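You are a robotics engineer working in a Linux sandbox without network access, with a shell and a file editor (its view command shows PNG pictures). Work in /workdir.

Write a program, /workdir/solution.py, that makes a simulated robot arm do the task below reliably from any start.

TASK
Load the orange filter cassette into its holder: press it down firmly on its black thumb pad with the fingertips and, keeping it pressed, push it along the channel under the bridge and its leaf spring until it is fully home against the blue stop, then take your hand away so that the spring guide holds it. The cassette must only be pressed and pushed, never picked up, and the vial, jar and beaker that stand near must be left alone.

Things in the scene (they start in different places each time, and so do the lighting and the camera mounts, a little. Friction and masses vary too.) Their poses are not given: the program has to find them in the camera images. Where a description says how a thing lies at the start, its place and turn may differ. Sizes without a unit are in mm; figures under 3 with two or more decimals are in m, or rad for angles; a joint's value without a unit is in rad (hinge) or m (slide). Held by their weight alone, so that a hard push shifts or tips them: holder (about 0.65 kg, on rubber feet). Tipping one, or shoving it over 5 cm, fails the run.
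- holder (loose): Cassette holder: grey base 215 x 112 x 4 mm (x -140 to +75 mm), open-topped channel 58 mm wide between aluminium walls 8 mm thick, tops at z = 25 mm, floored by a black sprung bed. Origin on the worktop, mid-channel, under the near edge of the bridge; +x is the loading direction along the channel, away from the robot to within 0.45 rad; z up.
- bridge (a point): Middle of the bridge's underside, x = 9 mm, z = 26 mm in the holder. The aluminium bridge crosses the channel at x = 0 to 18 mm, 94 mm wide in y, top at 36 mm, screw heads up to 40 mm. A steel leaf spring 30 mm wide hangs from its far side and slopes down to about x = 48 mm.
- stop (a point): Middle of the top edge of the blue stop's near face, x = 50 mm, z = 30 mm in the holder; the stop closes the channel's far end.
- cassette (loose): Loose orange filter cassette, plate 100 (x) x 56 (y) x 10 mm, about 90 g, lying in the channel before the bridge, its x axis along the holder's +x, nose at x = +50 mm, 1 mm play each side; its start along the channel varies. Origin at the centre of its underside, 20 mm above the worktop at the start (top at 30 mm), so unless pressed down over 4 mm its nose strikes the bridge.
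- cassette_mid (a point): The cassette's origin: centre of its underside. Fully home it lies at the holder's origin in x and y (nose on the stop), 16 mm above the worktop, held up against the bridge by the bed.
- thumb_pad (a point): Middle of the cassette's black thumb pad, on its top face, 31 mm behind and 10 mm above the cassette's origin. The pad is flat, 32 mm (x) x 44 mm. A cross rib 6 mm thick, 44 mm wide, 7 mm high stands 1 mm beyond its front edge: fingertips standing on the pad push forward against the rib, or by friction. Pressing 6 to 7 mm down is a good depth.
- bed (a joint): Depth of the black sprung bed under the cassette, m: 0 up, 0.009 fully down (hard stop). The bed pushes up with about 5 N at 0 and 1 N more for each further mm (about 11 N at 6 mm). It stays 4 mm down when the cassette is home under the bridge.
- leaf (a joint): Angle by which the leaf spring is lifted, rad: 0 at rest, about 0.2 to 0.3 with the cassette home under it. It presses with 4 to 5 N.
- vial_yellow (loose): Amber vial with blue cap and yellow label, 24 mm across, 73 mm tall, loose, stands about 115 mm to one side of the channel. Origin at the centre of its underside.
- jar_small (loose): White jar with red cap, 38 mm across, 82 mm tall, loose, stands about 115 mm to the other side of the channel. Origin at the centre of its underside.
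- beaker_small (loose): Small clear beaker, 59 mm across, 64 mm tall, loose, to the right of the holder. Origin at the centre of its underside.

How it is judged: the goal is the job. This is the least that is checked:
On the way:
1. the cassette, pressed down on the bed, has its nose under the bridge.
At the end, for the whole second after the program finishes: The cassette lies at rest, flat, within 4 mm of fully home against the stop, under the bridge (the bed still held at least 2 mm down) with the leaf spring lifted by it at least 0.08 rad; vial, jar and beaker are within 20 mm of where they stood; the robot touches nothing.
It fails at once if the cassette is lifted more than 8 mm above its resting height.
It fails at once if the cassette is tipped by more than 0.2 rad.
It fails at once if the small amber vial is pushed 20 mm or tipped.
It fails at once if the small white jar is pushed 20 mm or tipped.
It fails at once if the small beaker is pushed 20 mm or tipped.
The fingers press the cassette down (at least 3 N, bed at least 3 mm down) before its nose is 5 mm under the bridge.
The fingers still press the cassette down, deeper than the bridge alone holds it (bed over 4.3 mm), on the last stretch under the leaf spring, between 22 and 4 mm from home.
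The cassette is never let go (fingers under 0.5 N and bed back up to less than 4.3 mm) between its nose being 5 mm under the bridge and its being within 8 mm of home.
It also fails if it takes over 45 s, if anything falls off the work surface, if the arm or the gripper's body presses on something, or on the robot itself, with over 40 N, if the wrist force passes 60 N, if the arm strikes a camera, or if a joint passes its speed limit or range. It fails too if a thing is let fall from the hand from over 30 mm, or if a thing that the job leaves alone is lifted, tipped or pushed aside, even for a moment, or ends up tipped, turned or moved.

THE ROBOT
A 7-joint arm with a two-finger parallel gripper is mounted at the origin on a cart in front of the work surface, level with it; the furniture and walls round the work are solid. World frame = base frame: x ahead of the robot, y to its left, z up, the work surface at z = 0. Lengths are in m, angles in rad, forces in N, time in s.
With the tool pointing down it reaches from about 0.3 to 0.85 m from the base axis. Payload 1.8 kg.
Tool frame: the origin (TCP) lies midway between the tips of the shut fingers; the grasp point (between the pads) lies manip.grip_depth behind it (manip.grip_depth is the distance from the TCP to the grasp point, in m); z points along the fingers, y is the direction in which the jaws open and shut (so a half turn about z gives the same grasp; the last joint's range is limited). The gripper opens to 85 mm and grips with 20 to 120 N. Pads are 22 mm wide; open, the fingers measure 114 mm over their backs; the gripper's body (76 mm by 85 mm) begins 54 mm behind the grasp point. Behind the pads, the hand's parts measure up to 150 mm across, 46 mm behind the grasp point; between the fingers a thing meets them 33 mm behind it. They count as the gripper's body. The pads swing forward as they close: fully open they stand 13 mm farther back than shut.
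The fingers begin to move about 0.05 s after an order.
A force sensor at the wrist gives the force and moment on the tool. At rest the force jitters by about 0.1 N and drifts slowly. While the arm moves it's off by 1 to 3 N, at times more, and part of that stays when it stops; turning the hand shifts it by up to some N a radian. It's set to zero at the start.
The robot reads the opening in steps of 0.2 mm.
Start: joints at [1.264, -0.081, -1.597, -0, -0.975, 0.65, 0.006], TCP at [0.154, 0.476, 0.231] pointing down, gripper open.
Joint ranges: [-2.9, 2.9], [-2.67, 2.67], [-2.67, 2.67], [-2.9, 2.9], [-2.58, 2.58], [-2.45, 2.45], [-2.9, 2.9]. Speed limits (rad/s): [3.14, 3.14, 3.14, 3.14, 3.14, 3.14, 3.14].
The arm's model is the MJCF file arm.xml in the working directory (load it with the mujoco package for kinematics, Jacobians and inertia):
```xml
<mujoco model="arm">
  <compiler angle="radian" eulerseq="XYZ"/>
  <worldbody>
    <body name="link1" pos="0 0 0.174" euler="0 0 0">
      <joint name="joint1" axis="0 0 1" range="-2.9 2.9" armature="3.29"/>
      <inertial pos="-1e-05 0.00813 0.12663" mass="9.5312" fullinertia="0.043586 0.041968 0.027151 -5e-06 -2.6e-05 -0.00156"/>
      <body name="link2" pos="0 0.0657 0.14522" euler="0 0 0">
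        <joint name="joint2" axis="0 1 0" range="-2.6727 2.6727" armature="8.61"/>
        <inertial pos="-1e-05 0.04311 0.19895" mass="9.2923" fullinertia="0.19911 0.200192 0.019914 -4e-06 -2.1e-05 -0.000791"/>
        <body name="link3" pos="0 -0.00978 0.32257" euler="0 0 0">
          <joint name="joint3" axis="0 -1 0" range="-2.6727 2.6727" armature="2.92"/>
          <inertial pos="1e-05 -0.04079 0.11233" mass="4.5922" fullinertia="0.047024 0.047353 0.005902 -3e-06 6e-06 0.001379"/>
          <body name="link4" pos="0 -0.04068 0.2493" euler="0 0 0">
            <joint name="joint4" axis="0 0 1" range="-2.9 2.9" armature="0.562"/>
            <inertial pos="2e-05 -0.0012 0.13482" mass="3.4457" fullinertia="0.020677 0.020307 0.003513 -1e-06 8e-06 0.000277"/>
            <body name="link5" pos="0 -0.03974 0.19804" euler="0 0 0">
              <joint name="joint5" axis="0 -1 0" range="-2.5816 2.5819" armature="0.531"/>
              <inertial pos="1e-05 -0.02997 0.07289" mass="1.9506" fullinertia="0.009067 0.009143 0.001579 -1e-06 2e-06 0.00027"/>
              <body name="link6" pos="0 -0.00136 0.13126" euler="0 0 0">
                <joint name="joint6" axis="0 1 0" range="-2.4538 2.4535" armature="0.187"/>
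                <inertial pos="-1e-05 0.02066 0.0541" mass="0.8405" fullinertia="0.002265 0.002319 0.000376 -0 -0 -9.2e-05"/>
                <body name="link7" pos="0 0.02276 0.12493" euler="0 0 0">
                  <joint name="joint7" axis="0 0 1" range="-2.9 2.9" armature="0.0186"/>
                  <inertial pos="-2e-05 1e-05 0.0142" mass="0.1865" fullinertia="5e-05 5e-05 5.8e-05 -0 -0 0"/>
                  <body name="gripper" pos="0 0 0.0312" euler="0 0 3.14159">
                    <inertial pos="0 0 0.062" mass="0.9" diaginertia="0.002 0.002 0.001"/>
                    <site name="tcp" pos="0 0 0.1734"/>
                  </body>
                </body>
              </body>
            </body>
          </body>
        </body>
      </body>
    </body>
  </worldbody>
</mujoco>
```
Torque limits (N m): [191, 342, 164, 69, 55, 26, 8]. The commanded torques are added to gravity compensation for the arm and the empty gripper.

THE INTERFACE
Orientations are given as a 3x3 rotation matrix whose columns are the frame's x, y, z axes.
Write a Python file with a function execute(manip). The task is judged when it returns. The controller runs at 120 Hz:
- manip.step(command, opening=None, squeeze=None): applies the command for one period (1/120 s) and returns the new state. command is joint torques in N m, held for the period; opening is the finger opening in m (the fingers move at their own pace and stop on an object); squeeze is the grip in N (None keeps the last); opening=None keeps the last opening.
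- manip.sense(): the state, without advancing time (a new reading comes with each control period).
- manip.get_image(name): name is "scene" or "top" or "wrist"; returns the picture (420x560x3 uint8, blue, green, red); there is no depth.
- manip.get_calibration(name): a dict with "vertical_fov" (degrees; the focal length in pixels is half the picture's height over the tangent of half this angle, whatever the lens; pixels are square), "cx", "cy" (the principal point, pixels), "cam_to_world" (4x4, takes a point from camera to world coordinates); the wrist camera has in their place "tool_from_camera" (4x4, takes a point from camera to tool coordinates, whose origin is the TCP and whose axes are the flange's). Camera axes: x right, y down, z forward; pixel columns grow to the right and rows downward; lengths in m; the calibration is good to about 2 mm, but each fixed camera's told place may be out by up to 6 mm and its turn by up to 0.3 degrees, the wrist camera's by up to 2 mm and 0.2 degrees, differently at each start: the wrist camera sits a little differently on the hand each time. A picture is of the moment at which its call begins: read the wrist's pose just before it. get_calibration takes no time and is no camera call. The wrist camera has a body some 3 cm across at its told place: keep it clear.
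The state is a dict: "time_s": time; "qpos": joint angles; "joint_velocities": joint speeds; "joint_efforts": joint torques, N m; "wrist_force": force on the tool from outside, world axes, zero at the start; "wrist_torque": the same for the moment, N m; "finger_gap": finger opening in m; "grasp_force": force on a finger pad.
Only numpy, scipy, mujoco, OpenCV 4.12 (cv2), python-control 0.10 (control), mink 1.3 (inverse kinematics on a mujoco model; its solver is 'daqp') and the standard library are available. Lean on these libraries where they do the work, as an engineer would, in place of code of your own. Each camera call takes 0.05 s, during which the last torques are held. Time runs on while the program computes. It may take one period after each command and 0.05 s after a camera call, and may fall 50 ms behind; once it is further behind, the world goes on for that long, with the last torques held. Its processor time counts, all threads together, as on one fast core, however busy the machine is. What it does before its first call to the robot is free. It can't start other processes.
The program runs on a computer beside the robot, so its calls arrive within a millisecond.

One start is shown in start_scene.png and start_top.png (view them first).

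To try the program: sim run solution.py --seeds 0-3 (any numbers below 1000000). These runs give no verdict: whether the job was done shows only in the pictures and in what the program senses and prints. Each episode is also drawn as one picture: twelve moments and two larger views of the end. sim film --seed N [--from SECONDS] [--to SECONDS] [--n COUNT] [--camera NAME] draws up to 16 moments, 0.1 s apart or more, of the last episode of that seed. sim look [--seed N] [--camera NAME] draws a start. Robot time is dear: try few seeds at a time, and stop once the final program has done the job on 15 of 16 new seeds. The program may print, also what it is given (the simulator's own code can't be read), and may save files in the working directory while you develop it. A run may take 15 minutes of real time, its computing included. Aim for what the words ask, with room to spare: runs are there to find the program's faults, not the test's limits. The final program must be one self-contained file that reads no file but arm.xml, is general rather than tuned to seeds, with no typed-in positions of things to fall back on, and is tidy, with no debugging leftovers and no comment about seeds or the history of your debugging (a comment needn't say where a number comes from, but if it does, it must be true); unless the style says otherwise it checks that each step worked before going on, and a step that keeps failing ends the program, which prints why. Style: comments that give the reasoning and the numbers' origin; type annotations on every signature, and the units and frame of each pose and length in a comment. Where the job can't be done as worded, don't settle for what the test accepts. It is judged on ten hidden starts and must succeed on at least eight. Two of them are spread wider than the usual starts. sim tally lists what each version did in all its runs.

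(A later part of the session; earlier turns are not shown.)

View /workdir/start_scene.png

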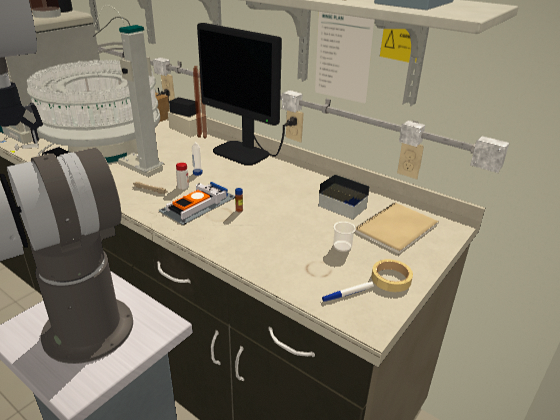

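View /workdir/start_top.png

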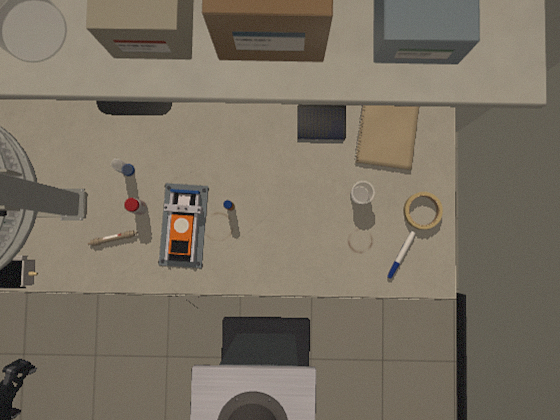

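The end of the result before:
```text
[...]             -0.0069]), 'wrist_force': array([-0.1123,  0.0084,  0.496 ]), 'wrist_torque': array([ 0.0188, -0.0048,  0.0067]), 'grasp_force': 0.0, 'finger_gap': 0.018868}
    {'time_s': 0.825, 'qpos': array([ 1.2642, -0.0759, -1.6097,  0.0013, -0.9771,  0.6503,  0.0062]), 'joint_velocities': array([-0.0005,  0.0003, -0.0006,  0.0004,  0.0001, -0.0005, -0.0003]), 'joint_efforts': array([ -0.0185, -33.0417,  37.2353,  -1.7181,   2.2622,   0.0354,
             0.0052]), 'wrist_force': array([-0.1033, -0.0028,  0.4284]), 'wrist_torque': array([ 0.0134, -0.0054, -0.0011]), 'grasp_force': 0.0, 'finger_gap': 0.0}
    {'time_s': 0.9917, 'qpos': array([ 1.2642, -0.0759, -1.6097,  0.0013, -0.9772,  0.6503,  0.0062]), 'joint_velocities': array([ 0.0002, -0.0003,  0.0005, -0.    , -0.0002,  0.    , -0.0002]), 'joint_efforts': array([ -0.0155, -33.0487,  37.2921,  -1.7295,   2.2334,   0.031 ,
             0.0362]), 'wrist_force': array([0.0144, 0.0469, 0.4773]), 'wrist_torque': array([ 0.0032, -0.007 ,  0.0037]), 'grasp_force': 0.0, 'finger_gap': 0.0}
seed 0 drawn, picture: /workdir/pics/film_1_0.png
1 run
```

```bash
cd /workdir; cat > dev/k.py <<'E'
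import mujoco, numpy as np, pickle, cv2
np.set_printoptions(precision=3, suppress=True)
m=mujoco.MjModel.from_xml_path('arm.xml'); d=mujoco.MjData(m)
d.qpos[:]=[1.264, -0.081, -1.597, -0, -0.975, 0.65, 0.006]
mujoco.mj_forward(m,d); print(d.site_xpos, d.site_xmat.reshape(3,3)); print(d.xpos)
M=np.zeros((7,7)); mujoco.mj_fullM(m,M,d.qM) if hasattr(d,'qM') else 0; print(M)
print(mujoco.__version__)
p=pickle.load(open('dev/probe.pkl','rb'))
cv2.imwrite('m.png',np.hstack([cv2.resize(p[n][1],None,fx=1.7,fy=1.7,interpolation=cv2.INTER_CUBIC) for n in ('scene','top')]))
E
python dev/k.py
```

View /workdir/pics/film_1_0.png

```text
[[0.154 0.476 0.231]] [[ 0.308  0.951  0.   ]
 [ 0.951 -0.308  0.001]
 [ 0.001 -0.    -1.   ]]
[[ 0.     0.     0.   ]
 [ 0.     0.     0.174]
 [-0.063  0.02   0.319]
 [-0.061 -0.008  0.641]
 [ 0.053  0.217  0.654]
 [ 0.15   0.394  0.665]
 [ 0.176  0.469  0.561]
 [ 0.154  0.476  0.436]
 [ 0.154  0.476  0.405]]
Traceback (most recent call last):
  File "/workdir/dev/k.py", line 6, in <module>
    M=np.zeros((7,7)); mujoco.mj_fullM(m,M,d.qM) if hasattr(d,'qM') else 0; print(M)
                       ~~~~~~~~~~~~~~~^^^^^^^^^^
TypeError: mj_fullM(): incompatible function arguments. The following argument types are supported:
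    1. (m: mujoco._structs.MjModel, d: mujoco._structs.MjData, dst: typing.Annotated[numpy.typing.NDArray[numpy.float64], "[m, n]", "flags.writeable", "flags.c_contiguous"]) -> None

Invoked with: <mujoco._structs.MjModel object at 0x7f72737b6bf0>, array([[0., 0., 0., 0., 0., 0., 0.],
       [0., 0., 0., 0., 0., 0., 0.],
       [0., 0., 0., 0., 0., 0., 0.],
       [0., 0., 0., 0., 0., 0., 0.],
       [0., 0., 0., 0., 0., 0., 0.],
       [0., 0., 0., 0., 0., 0., 0.],
       [0., 0., 0., 0., 0., 0., 0.]]), array([ 4.91 , 11.728, -0.209,  4.677, -1.534,  0.007,  0.723, -0.087,
        0.086,  0.298,  0.693, -0.008,  0.255, -0.061,  0.008,  0.24 ,
       -0.081, -0.   , -0.075, -0.011, -0.001,  0.02 , -0.   ,  0.   ,
       -0.   ,  0.   ,  0.   , -0.001])
```

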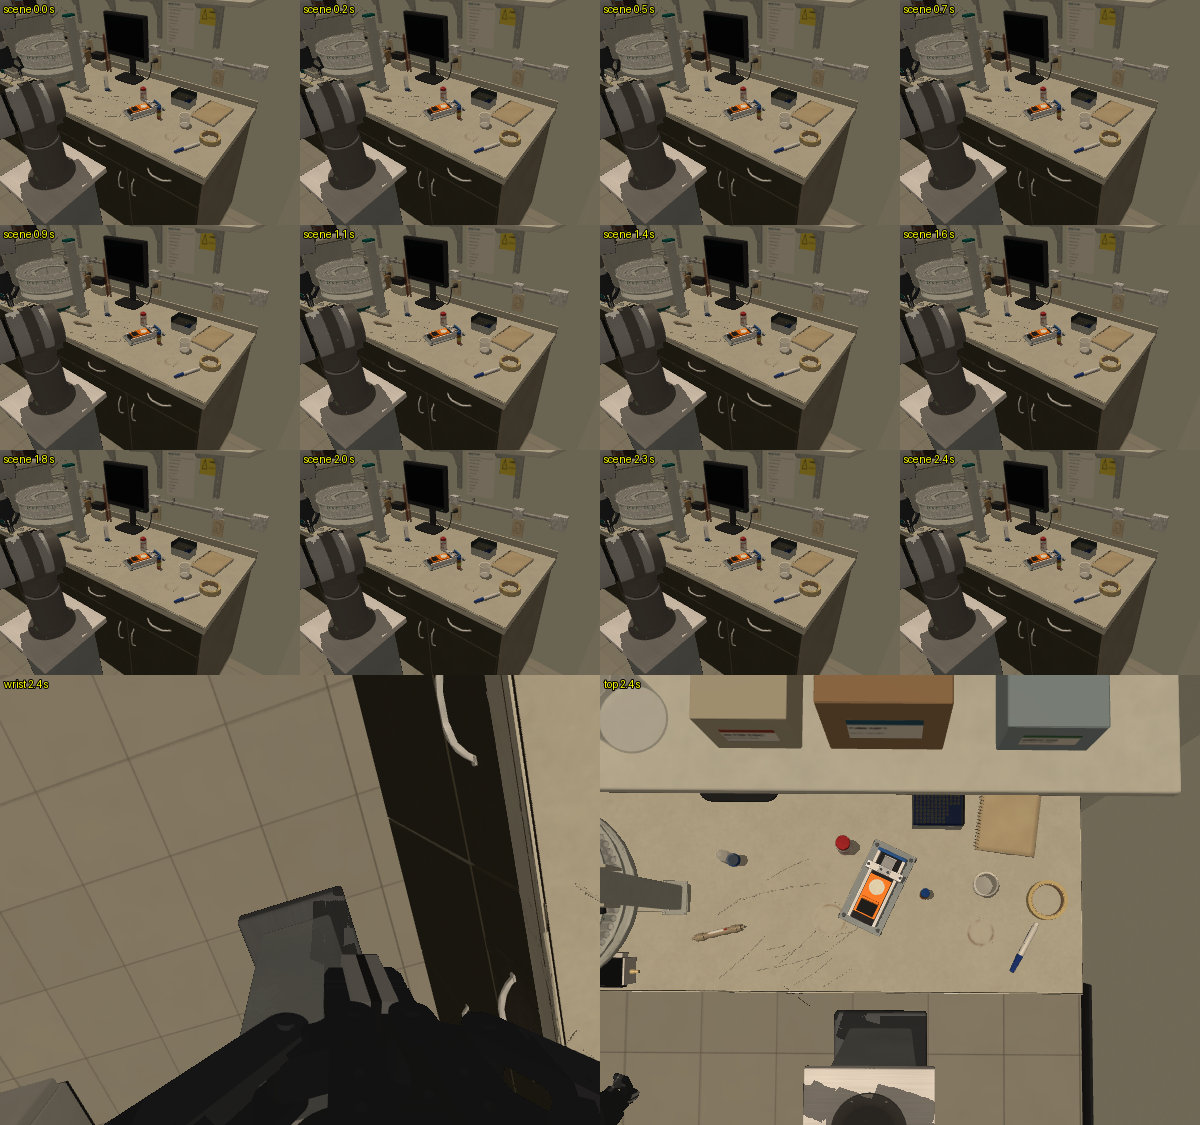

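```bash
cd /workdir; sed -i '/fullM/d' dev/k.py; python dev/k.py | tail -1
```

View /workdir/m.png

```text
3.10.0
```

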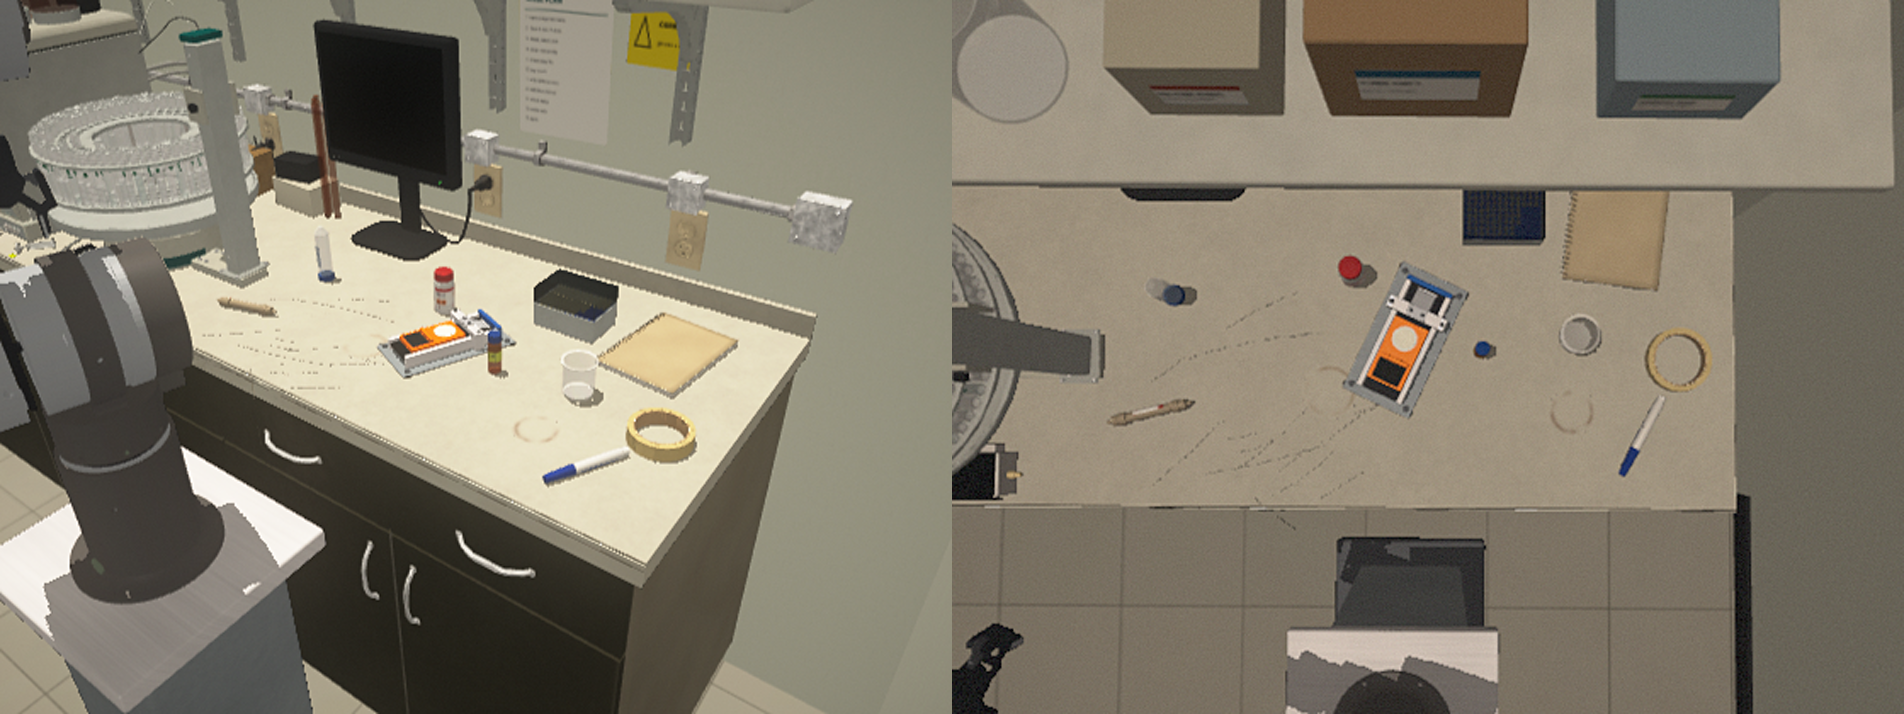

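```bash
cd /workdir; cat > dev/t.py <<'E'
import numpy as np,pickle
np.set_printoptions(precision=3, suppress=True)
p=pickle.load(open('dev/probe.pkl','rb'))
def ray(n,u,v):
    c=p[n][0];f=210/np.tan(np.radians(c['vertical_fov'])/2);T=c['cam_to_world']
    d=T[:3,:3]@[(u-c['cx'])/f,(v-c['cy'])/f,1];return T[:3,3],d/np.linalg.norm(d)
def tri(a,b):
    (o1,d1),(o2,d2)=ray('scene',a[0]/1.7,a[1]/1.7),ray('top',(b[0]-952)/1.7,b[1]/1.7)
    t=np.linalg.lstsq(np.c_[d1,-d2],o2-o1,rcond=None)[0];print(o1+t[0]*d1,o2+t[1]*d2)
tri((788,12),(1892,187)); tri((443,272),(1350,268)); tri((640,572),(1735,510)); tri((235,283),(1102,380)); tri((446,331),(1404,339))
o,d=ray('scene',200/1.7,35/1.7); print(o+d*(0.47-o[1])/d[1])
E
python dev/t.py
```

```text
[ 0.687 -0.474  0.567] [ 0.688 -0.477  0.569]
[0.691 0.062 0.079] [0.691 0.062 0.079]
[ 0.329 -0.518 -0.015] [ 0.333 -0.522 -0.014]
[0.52  0.451 0.019] [0.529 0.443 0.016]
[ 0.593 -0.017  0.029] [ 0.591 -0.014  0.029]
[0.563 0.47  0.473]
```

```bash
cd /workdir; cat > dev/base.py <<'E'
import numpy as np, cv2, mujoco, mink, pickle, time
from scipy.spatial.transform import Rotation
DT=1/120
def down(yaw):
    c,s=np.cos(yaw),np.sin(yaw)
    return np.array([[c,s,0],[s,-c,0],[0,0,-1.]])
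class Arm:
    def __init__(s,manip):
        s.model=mujoco.MjModel.from_xml_path('arm.xml'); s.data=mujoco.MjData(s.model)
        s.cfg=mink.Configuration(s.model)
        s.task=mink.FrameTask('tcp','site',1.0,0.3)
        s.post=mink.PostureTask(s.model,cost=1e-3)
        s.manip=manip; s.state=manip.sense()
        q=s.state['qpos']; s.cfg.update(q); s.post.set_target(q)
        s.v=np.zeros(7); s.I=np.zeros(7); s.log=[]; s.M=np.zeros((7,7))
        s.fk(); s.p=s.tcp.copy(); s.yaw=np.arctan2(s.R[1,0],s.R[0,0])
    def fk(s):
        s.data.qpos[:]=s.state['qpos']; s.data.qvel[:]=s.state['joint_velocities']; mujoco.mj_forward(s.model,s.data)
        s.tcp=s.data.site_xpos[0].copy(); s.R=s.data.site_xmat[0].reshape(3,3).copy()
    def step(s,p,yaw,opening=None):
        s.p,s.yaw=p,yaw
        s.task.set_target(mink.SE3.from_rotation_and_translation(mink.SO3.from_matrix(down(yaw)),p))
        q0=s.cfg.q
        v=mink.solve_ik(s.cfg,[s.task],DT,'daqp',damping=1e-6)
        s.cfg.integrate_inplace(v,DT)
        a=np.clip((v-s.v)/DT,-5,5); s.v=v
        mujoco.mj_fullM(s.model,s.data,s.M)
        e=q0-s.state['qpos']; ed=v-s.state['joint_velocities']
        w=30.
        s.I+=e*DT*6
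        tau=s.M@(a+w*w*(e+s.I)+2*.85*w*ed)
        s.state=s.manip.step(tau,opening=opening); s.fk()
        s.log.append(np.r_[s.state['time_s'],p,s.tcp,s.state['wrist_force'],e,tau,v,s.state['joint_velocities']])
    def move(s,p,yaw,T):
        p0,y0=s.p.copy(),s.yaw; n=int(T/DT)
        for i in range(1,n+1):
            u=i/n; u=u**3*(10-15*u+6*u*u); s.step(p0+u*(p-p0),y0+u*(yaw-y0))
    def hold(s,T):
        for i in range(int(T/DT)): s.step(s.p,s.yaw)
def coarse(img,c):
    hsv=cv2.cvtColor(img,cv2.COLOR_BGR2HSV)
    m=cv2.inRange(hsv,(5,170,110),(24,255,255))
    m=cv2.morphologyEx(m,cv2.MORPH_CLOSE,np.ones((3,3),np.uint8)); m[:115]=0
    cs=cv2.findContours(m,cv2.RETR_EXTERNAL,cv2.CHAIN_APPROX_NONE)[0]
    k=max(cs,key=lambda k:cv2.contourArea(cv2.convexHull(k)))[:,0].astype(float)
    f=210/np.tan(np.radians(c['vertical_fov'])/2);T=c['cam_to_world']
    d=np.c_[(k-[c['cx'],c['cy']])/f,np.ones(len(k))]@T[:3,:3].T
    P=T[:3,3]+d*((0.03-T[2,3])/d[:,2:])
    r=cv2.minAreaRect((P[:,:2]*1000).astype(np.float32)); print(r)
    a=np.radians(r[2]+(90 if r[1][0]<r[1][1] else 0)); a=(a+np.pi/2)%np.pi-np.pi/2
    return np.array(r[0])/1000,a
def execute(manip):
    A=Arm(manip); out={}
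    out['top']=(manip.get_image('top'),manip.get_calibration('top')); out['cal']=manip.get_calibration('wrist')
    xy,yaw=coarse(*out['top']); print(xy,yaw); out['coarse']=(xy,yaw)
    out['w']=[]
    ex=np.array([np.cos(yaw),np.sin(yaw),0])
    for dx,z,T in ((-0.01,0.13,3.),(-0.031,0.10,1.),(-0.031,0.06,1.)):
        if z<0.11: A.step(A.p,A.yaw,0.0); A.hold(0.7)
        A.move(np.r_[xy,z]+dx*ex,yaw,T); A.hold(0.5)
        out['w'].append((A.tcp,A.R,manip.get_image('wrist')))
    A.move(A.p+0.04*ex,yaw,2.); A.hold(0.3)
    print(A.state['qpos'])
    out['log']=np.array(A.log)
    pickle.dump(out,open(f'dev/d_{int(xy[0]*1000)}_{int(xy[1]*1000)}.pkl','wb'))
E
sim run dev/base.py --seeds 0-1; sim run dev/base.py --seeds 4; ls dev; python -c "import matplotlib"
```

```text
seed 0: ran (11.72 s)
  peaks (forces smoothed over 0.04 s; joint_speed as a share of its limit): {'wrist_N': 5.6, 'joint_speed': 0.29}
  printed:
    ((570.5026245117188, -4.565914154052734), (55.27422332763672, 101.98834228515625), 64.8056640625)
    [ 0.57050262 -0.00456591] -0.43972411496290675
    [-9.23230740e-03  2.66316062e-01 -1.59224184e+00 -3.11498665e-04
     -7.64118787e-01  5.19874808e-01  4.30525686e-01]
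seed 1: ran (11.72 s)
  peaks (forces smoothed over 0.04 s; joint_speed as a share of its limit): {'wrist_N': 5.6, 'joint_speed': 0.24}
  printed:
    ((561.01513671875, 116.70927429199219), (101.28083801269531, 55.074607849121094), 23.01681900024414)
    [0.56101514 0.11670927] 0.4017192748898497
    [ 2.13512566e-01  2.74812781e-01 -1.58248815e+00  3.16471923e-04
     -7.62428826e-01  5.22686766e-01 -1.88202418e-01]
seed 0 drawn, picture: /workdir/pics/film_3_0.png
seed 1 drawn, picture: /workdir/pics/film_3_1.png
2 run
seed 4: ran (11.72 s)
  peaks (forces smoothed over 0.04 s; joint_speed as a share of its limit): {'wrist_N': 5.6, 'joint_speed': 0.27}
  printed:
    ((533.55517578125, 26.89727020263672), (54.06554412841797, 100.60232543945312), 68.0984115600586)
    [0.53355518 0.02689727] -0.3822548296937054
    [ 4.91058061e-02  1.69398064e-01 -1.69873890e+00 -7.05596740e-05
     -7.94532130e-01  4.78969240e-01  4.31337286e-01]
seed 4 drawn, picture: /workdir/pics/film_4_4.png
1 run
base.py
d_533_26.pkl
d_561_116.pkl
d_570_-4.pkl
k.py
probe.pkl
t.py
```

```bash
cd /workdir; cat > dev/v.py <<'E'
import pickle,glob,cv2,numpy as np, matplotlib; matplotlib.use('Agg'); import matplotlib.pyplot as P
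D=[pickle.load(open(f,'rb')) for f in sorted(glob.glob('dev/d_*.pkl'))]
cv2.imwrite('m.png',np.vstack([np.hstack([w[2] for w in d['w']]) for d in D]))
L=D[0]['log']; f,a=P.subplots(4,1,figsize=(14,11)); t=L[:,0]
a[0].plot(t,(L[:,4:7]-L[:,1:4])*1e3);a[1].plot(t,L[:,7:10]);a[2].plot(t,L[:,10:17]*1e3);a[3].plot(t,L[:,17:24]);a[3].legend(range(1,8));P.savefig('p.png')
print(np.diff(t).max())
E
python dev/v.py
```

View /workdir/m.png

View /workdir/p.png

```text
0.058399999999999785
```

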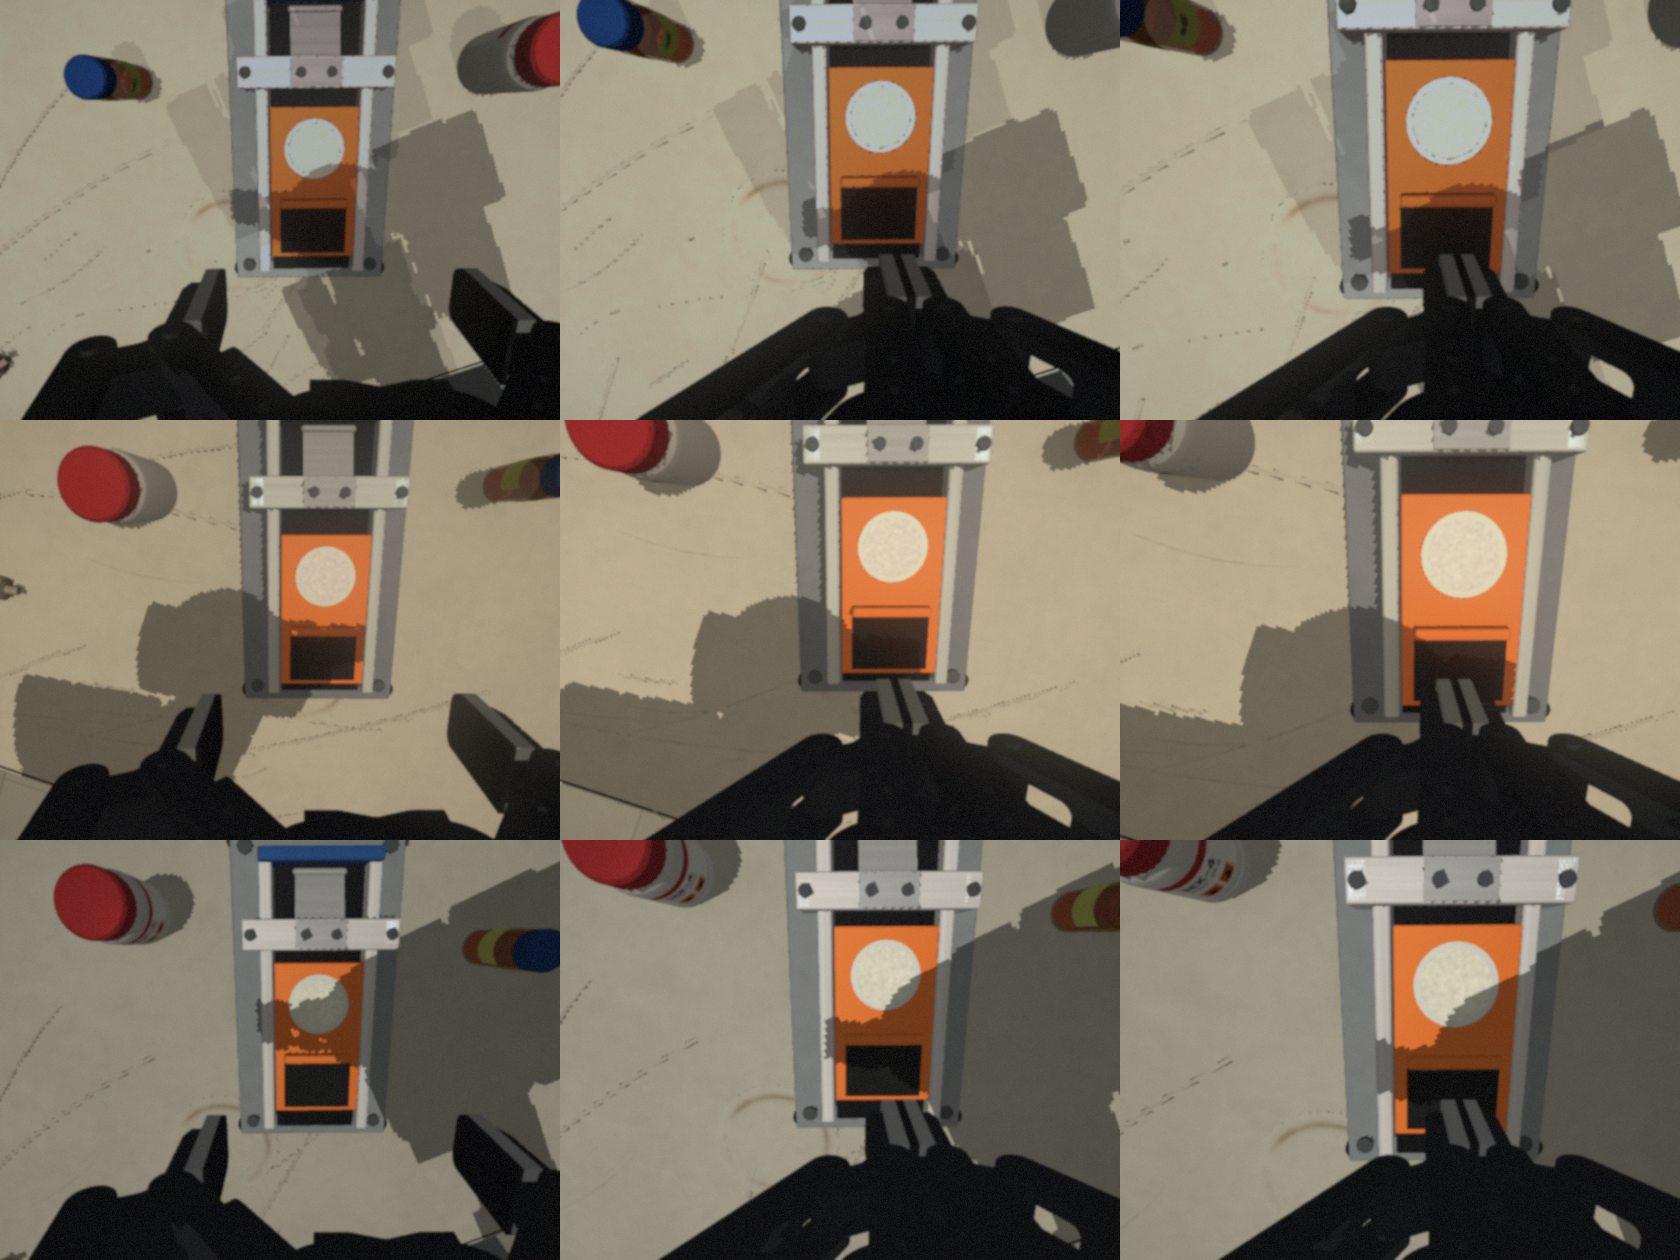

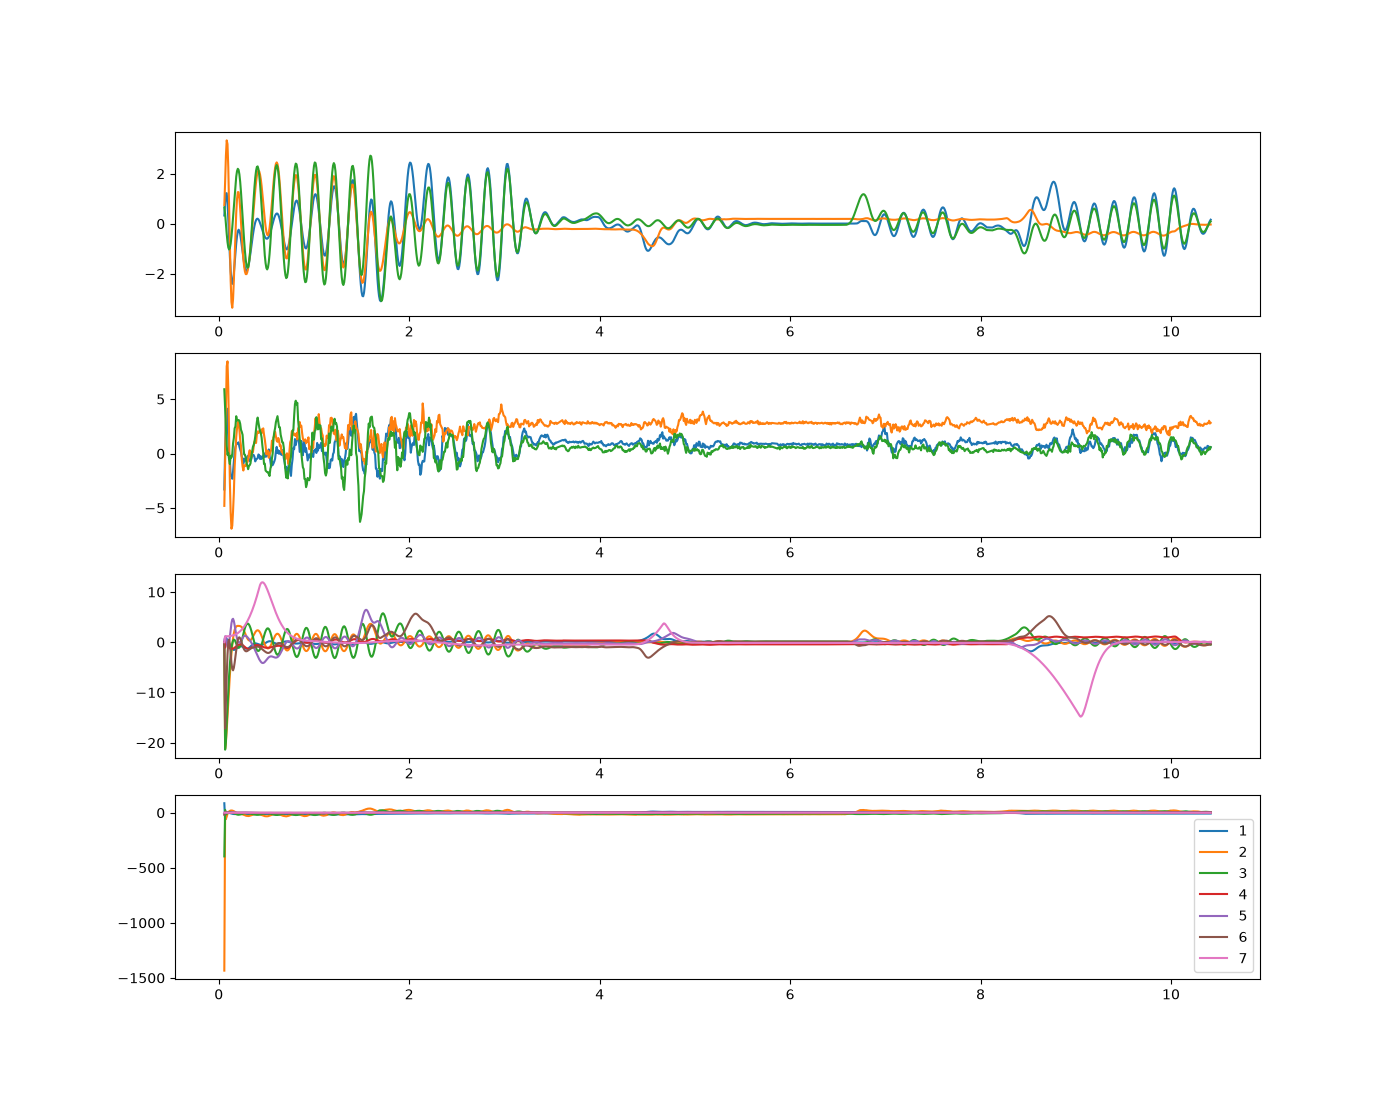

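```bash
cd /workdir; cat > dev/id.py <<'E'
import pickle,glob,numpy as np,mujoco, matplotlib; matplotlib.use('Agg'); import matplotlib.pyplot as P
np.set_printoptions(precision=3,suppress=True,linewidth=150)
d=pickle.load(open('dev/d_570_-4.pkl','rb'));L=d['log'][:400];DT=1/120
e,tau,v,qd=L[:,10:17],L[:,17:24],L[:,24:31],L[:,31:38]
q=np.array([ 1.2642, -0.0756, -1.6102,  0.0014, -0.9773,  0.6505,  0.0062])+np.vstack([np.zeros(7),np.cumsum(v,0)[:-1]*DT])-e # before step
qdb=np.vstack([np.zeros(7),qd[:-1]])
m=mujoco.MjModel.from_xml_path('arm.xml');D=mujoco.MjData(m);m.opt.gravity[:]=0
acc=(q[2:]-2*q[1:-1]+q[:-2])/DT**2; T=[]
for i in range(1,len(q)-1):
    D.qpos[:]=q[i];D.qvel[:]=qdb[i];D.qacc[:]=(qdb[i+1]-qdb[i])/DT;mujoco.mj_inverse(m,D);T.append(D.qfrc_inverse.copy())
T=np.array(T)
f,a=P.subplots(7,2,figsize=(18,14))
for j in range(7):
    a[j,0].plot(np.gradient(q[:,j],DT)[:200],'.-');a[j,0].plot(qdb[:200,j]);a[j,0].plot(v[:200,j]);a[j,0].set_ylim(*np.percentile(qdb[20:200,j],[0,100])+np.array([-.02,.02]))
    a[j,1].plot(tau[11:301,j]);a[j,1].plot(T[10:300,j])
    k=np.arange(20,340)
    X=np.c_[np.array([tau[k+1-l,j] for l in range(6)]).T,np.sign(qdb[k+1,j]),qdb[k+1,j],np.ones(len(k))]
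    print(j,np.linalg.lstsq(X,T[k,j],rcond=None)[0])
P.tight_layout();P.savefig('p.png')
E
python dev/id.py
```

View /workdir/p.png

```text
0 [ 2.162 -0.887 -0.722 -0.411  0.28   0.584 -3.979 -5.38   3.979]
1 [  2.313  -1.073  -0.622   0.016  -0.859   1.118 -13.565  -6.066  -0.123]
2 [ 0.942 -0.238 -0.273  0.094 -0.241  0.029 -2.224 -4.31  -0.118]
3 [ 1.011 -0.823  0.006  0.11  -0.188 -0.004 -0.017 10.997  0.185]
4 [ 0.051 -0.229  0.516  0.335 -0.191 -0.45  -0.069  0.064 -0.083]
5 [ 0.284 -0.32   0.078  0.446  0.044 -0.505 -0.008 -0.082  0.031]
6 [-0.836  0.957  0.163  0.208  0.641 -1.059 -0.007 -0.012 -0.021]
```

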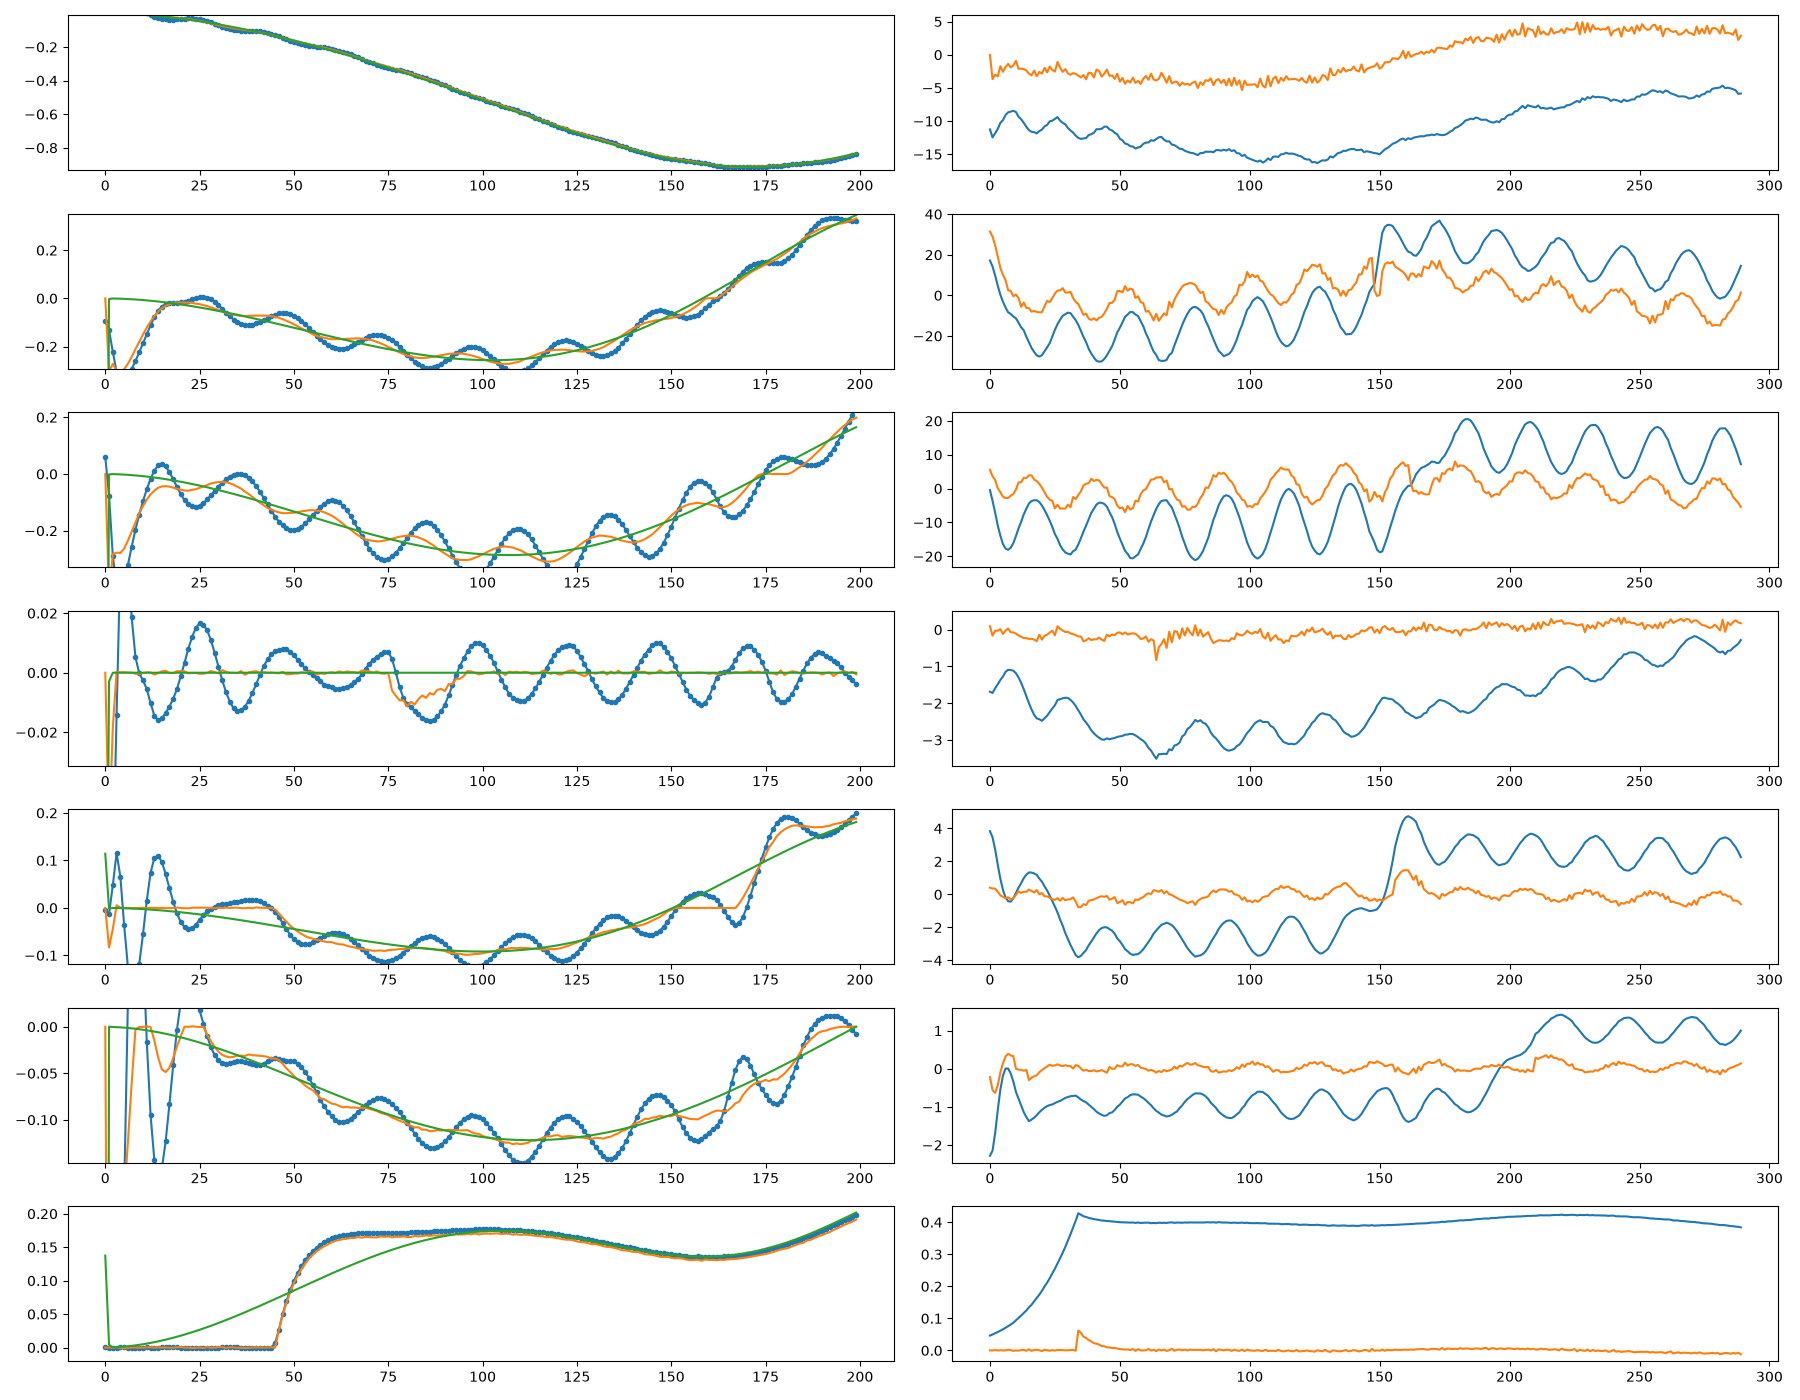

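```bash
cd /workdir; cat > dev/id2.py <<'E'
import pickle,glob,numpy as np,mujoco,scipy.linalg as sl
from scipy.signal import butter,filtfilt
np.set_printoptions(precision=3,suppress=True,linewidth=150)
m=mujoco.MjModel.from_xml_path('arm.xml');D=mujoco.MjData(m);B=m.dof_armature.copy();m.dof_armature[:]=0;DT=1/120
b,a=butter(2,14/60); bh,ah=butter(2,2/60,'high')
for fn in glob.glob('dev/d_*.pkl'):
    L=pickle.load(open(fn,'rb'))['log'][:400]
    e,tau,v,qd=L[:,10:17],L[:,17:24],L[:,24:31],L[:,31:38]
    q=np.array([ 1.2642, -0.0756, -1.6102,  0.0014, -0.9773,  0.6505,  0.0062])+np.vstack([np.zeros(7),np.cumsum(v,0)[:-1]*DT])-e
    w=np.vstack([np.zeros(7),qd[:-1]]); th=np.vstack([np.zeros(7),np.cumsum((w[1:]+w[:-1])/2,0)*DT])+q[0]
    dq=np.gradient(q,DT,axis=0); ddq=np.vstack([np.zeros(7),np.diff(q,2,axis=0)/DT**2,np.zeros(7)]);T=[]
    for i in range(len(q)):
        D.qpos[:]=q[i];D.qvel[:]=dq[i];D.qacc[:]=ddq[i];mujoco.mj_inverse(m,D);T.append(D.qfrc_inverse.copy())
    T=np.array(T);F=lambda x:filtfilt(bh,ah,filtfilt(b,a,x[5:-2]))[25:-30]
    print(fn)
    for j in range(7):
        kd=np.linalg.lstsq(np.c_[F((th-q)[:,j]),F((w-dq)[:,j])],F(T[:,j]),rcond=None)[0]
        Tg=[]
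        for i in range(len(q)):
            D.qpos[:]=q[i];D.qvel[:]=0;mujoco.mj_forward(m,D);Tg.append(D.qfrc_bias[j])
        r=tau[:,j]+np.array(Tg)-T[:,j]-B[j]*np.gradient(w[:,j],DT); k=(abs(w[:,j])>.01)&(np.arange(len(q))>20)
        print(j,kd,np.linalg.lstsq(np.c_[np.sign(w[k,j]),w[k,j]],r[k],rcond=None)[0])
E
python dev/id2.py
```

```text
dev/d_533_26.pkl
0 [3528.536   29.697] [7.942 5.223]
1 [6029.96    65.742] [15.352  5.455]
2 [3036.535   27.148] [9.811 3.369]
3 [1273.85     7.491] [ 2.42  25.816]
4 [1119.73     7.286] [2.451 1.204]
5 [490.074   2.956] [0.928 0.446]
6 [ 8.484 -0.181] [0.361 0.223]
dev/d_561_116.pkl
0 [3515.195   30.238] [7.929 5.235]
1 [6020.544   65.905] [15.449  5.476]
2 [3034.808   27.064] [9.691 3.745]
3 [1264.713    7.587] [  3.714 -97.302]
4 [1117.685    7.251] [2.45  1.221]
5 [490.037   2.901] [0.924 0.465]
6 [ 8.58  -0.024] [0.36  0.227]
dev/d_570_-4.pkl
0 [3505.912   29.344] [7.948 5.218]
1 [6030.51    65.939] [15.2    6.295]
2 [3034.772   27.104] [9.808 3.584]
3 [1274.441    7.68 ] [  2.863 -16.342]
4 [1120.007    7.176] [2.446 1.23 ]
5 [489.692   2.913] [0.926 0.459]
6 [ 7.865 -0.086] [0.36  0.224]
```

```bash
cd /workdir; cat > dev/des.py <<'E'
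import numpy as np,mujoco,scipy.linalg as sl
from scipy.optimize import minimize
np.set_printoptions(precision=2,suppress=True,linewidth=150)
m=mujoco.MjModel.from_xml_path('arm.xml');D=mujoco.MjData(m);B=m.dof_armature.copy();m.dof_armature[:]=0;DT=1/120
K=np.diag([3520,6030,3035,1270,1120,490,200.]);Dm=np.diag([30,66,27,7.5,7.2,2.9,.2]);Fv=np.diag([5.2,5.5,3.5,1.2,1.2,.46,.22])
Z=np.zeros((7,7));I=np.eye(7);S=[]
for q in ([0,.27,-1.59,0,-.76,.52,0],[0,-.08,-1.6,0,-.97,.65,0],[0,.5,-1.35,0,-.76,.52,0]):
    D.qpos[:]=q;mujoco.mj_forward(m,D);M=np.zeros((7,7));mujoco.mj_fullM(m,D,M);Mi=np.linalg.inv(M);Bi=np.diag(1/B)
    A=np.block([[Z,I,Z,Z],[-Bi@K,-Bi@(Dm+Fv),Bi@K,Bi@Dm],[Z,Z,Z,I],[Mi@K,Mi@Dm,-Mi@K,-Mi@Dm]]);Bu=np.vstack([Z,Bi,Z,Z])
    E=sl.expm(np.block([[A,Bu],[np.zeros((7,35))]])*DT);S.append((E[:28,:28],E[:28,28:],M))
def poles(kp,kd,kl,wi,delay,s):
    A,Bu,M=s; kp,kd,kl=map(np.diag,(kp,kd,kl))
    # x(28), q_prev, integ, u_prev
    U=np.hstack([Z,-kd,-kp-kl/DT,Z,kl/DT,-kp*wi,Z]); Aa=np.zeros((49,49));Aa[:28,:28]=A
    if delay: Aa[:28,42:]=Bu
    else: Aa[:28]+=Bu@U
    Aa[28:35,14:21]=I;Aa[35:42,35:42]=I;Aa[35:42,14:21]=I*DT;Aa[42:]=U
    z=np.linalg.eigvals(Aa);z=z[abs(z)>1e-6];p=np.log(z.astype(complex))/DT
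    k=np.argmin(-p.real/abs(p));return -p[k].real/abs(p[k]),abs(p[k])
def rep(kp,kd,kl,wi): return np.array([poles(kp,kd,kl,wi,dl,s) for dl in(0,1) for s in S]).T
if __name__=='__main__':
  Mt=np.diag(S[0][2])+B;print(Mt)
  print(rep(Mt*900,Mt*51,Mt*0,6))
  for kp in ([1500,2500,1400,500,500,250,40],[2500,4000,2200,800,800,350,60],[3500,6000,3000,1100,1100,450,60]):
    kp=np.array(kp,float)
    f=lambda x:-rep(kp,np.exp(x[:7]),np.r_[x[7:13]*B[:6]*10,0],4)[0].min()
    r=minimize(f,np.r_[np.log(B*40),np.ones(6)],method='Powell',options=dict(maxfev=1500))
    print(kp,np.exp(r.x[:7]),r.x[7:]*B[:6]*10);print(rep(kp,np.exp(r.x[:7]),np.r_[r.x[7:13]*B[:6]*10,0],4))
E
OMP_NUM_THREADS=1 python dev/des.py
```

```text
[ 5.69 11.93  4.82  0.7   0.7   0.24  0.02]
[[ 0.01  0.03 -0.01 -0.03 -0.02 -0.05]
 [27.58 29.12 26.33 26.68 28.18 25.55]]
[1500. 2500. 1400.  500.  500.  250.   40.] [ 47.09 223.18 236.27  16.86  25.88   6.4    1.21] [ 40.92 -53.77  26.16  12.6   14.38   3.16]
[[  0.22   0.22   0.24   0.22   0.22   0.22]
 [ 45.33  50.68  42.01  85.73 117.67  14.35]]
[2500. 4000. 2200.  800.  800.  350.   60.] [118.99  59.79   0.    23.75  59.31   9.36   1.92] [120.68  63.8   90.3   13.78  -4.53   9.8 ]
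[[  0.09   0.08   0.12   0.04   0.04   0.04]
 [ 39.65  41.14  40.69 108.22  38.25  91.03]]
[3500. 6000. 3000. 1100. 1100.  450.   60.] [ 175.99 1001.28  342.94   12.56   63.35   10.86    2.17] [-10.73  86.03  39.18  12.63   5.31   7.1 ]
[[  0.12   0.15   0.07  -0.01  -0.01  -0.01]
 [ 29.9   32.29  26.5  114.79 114.79 116.09]]
```

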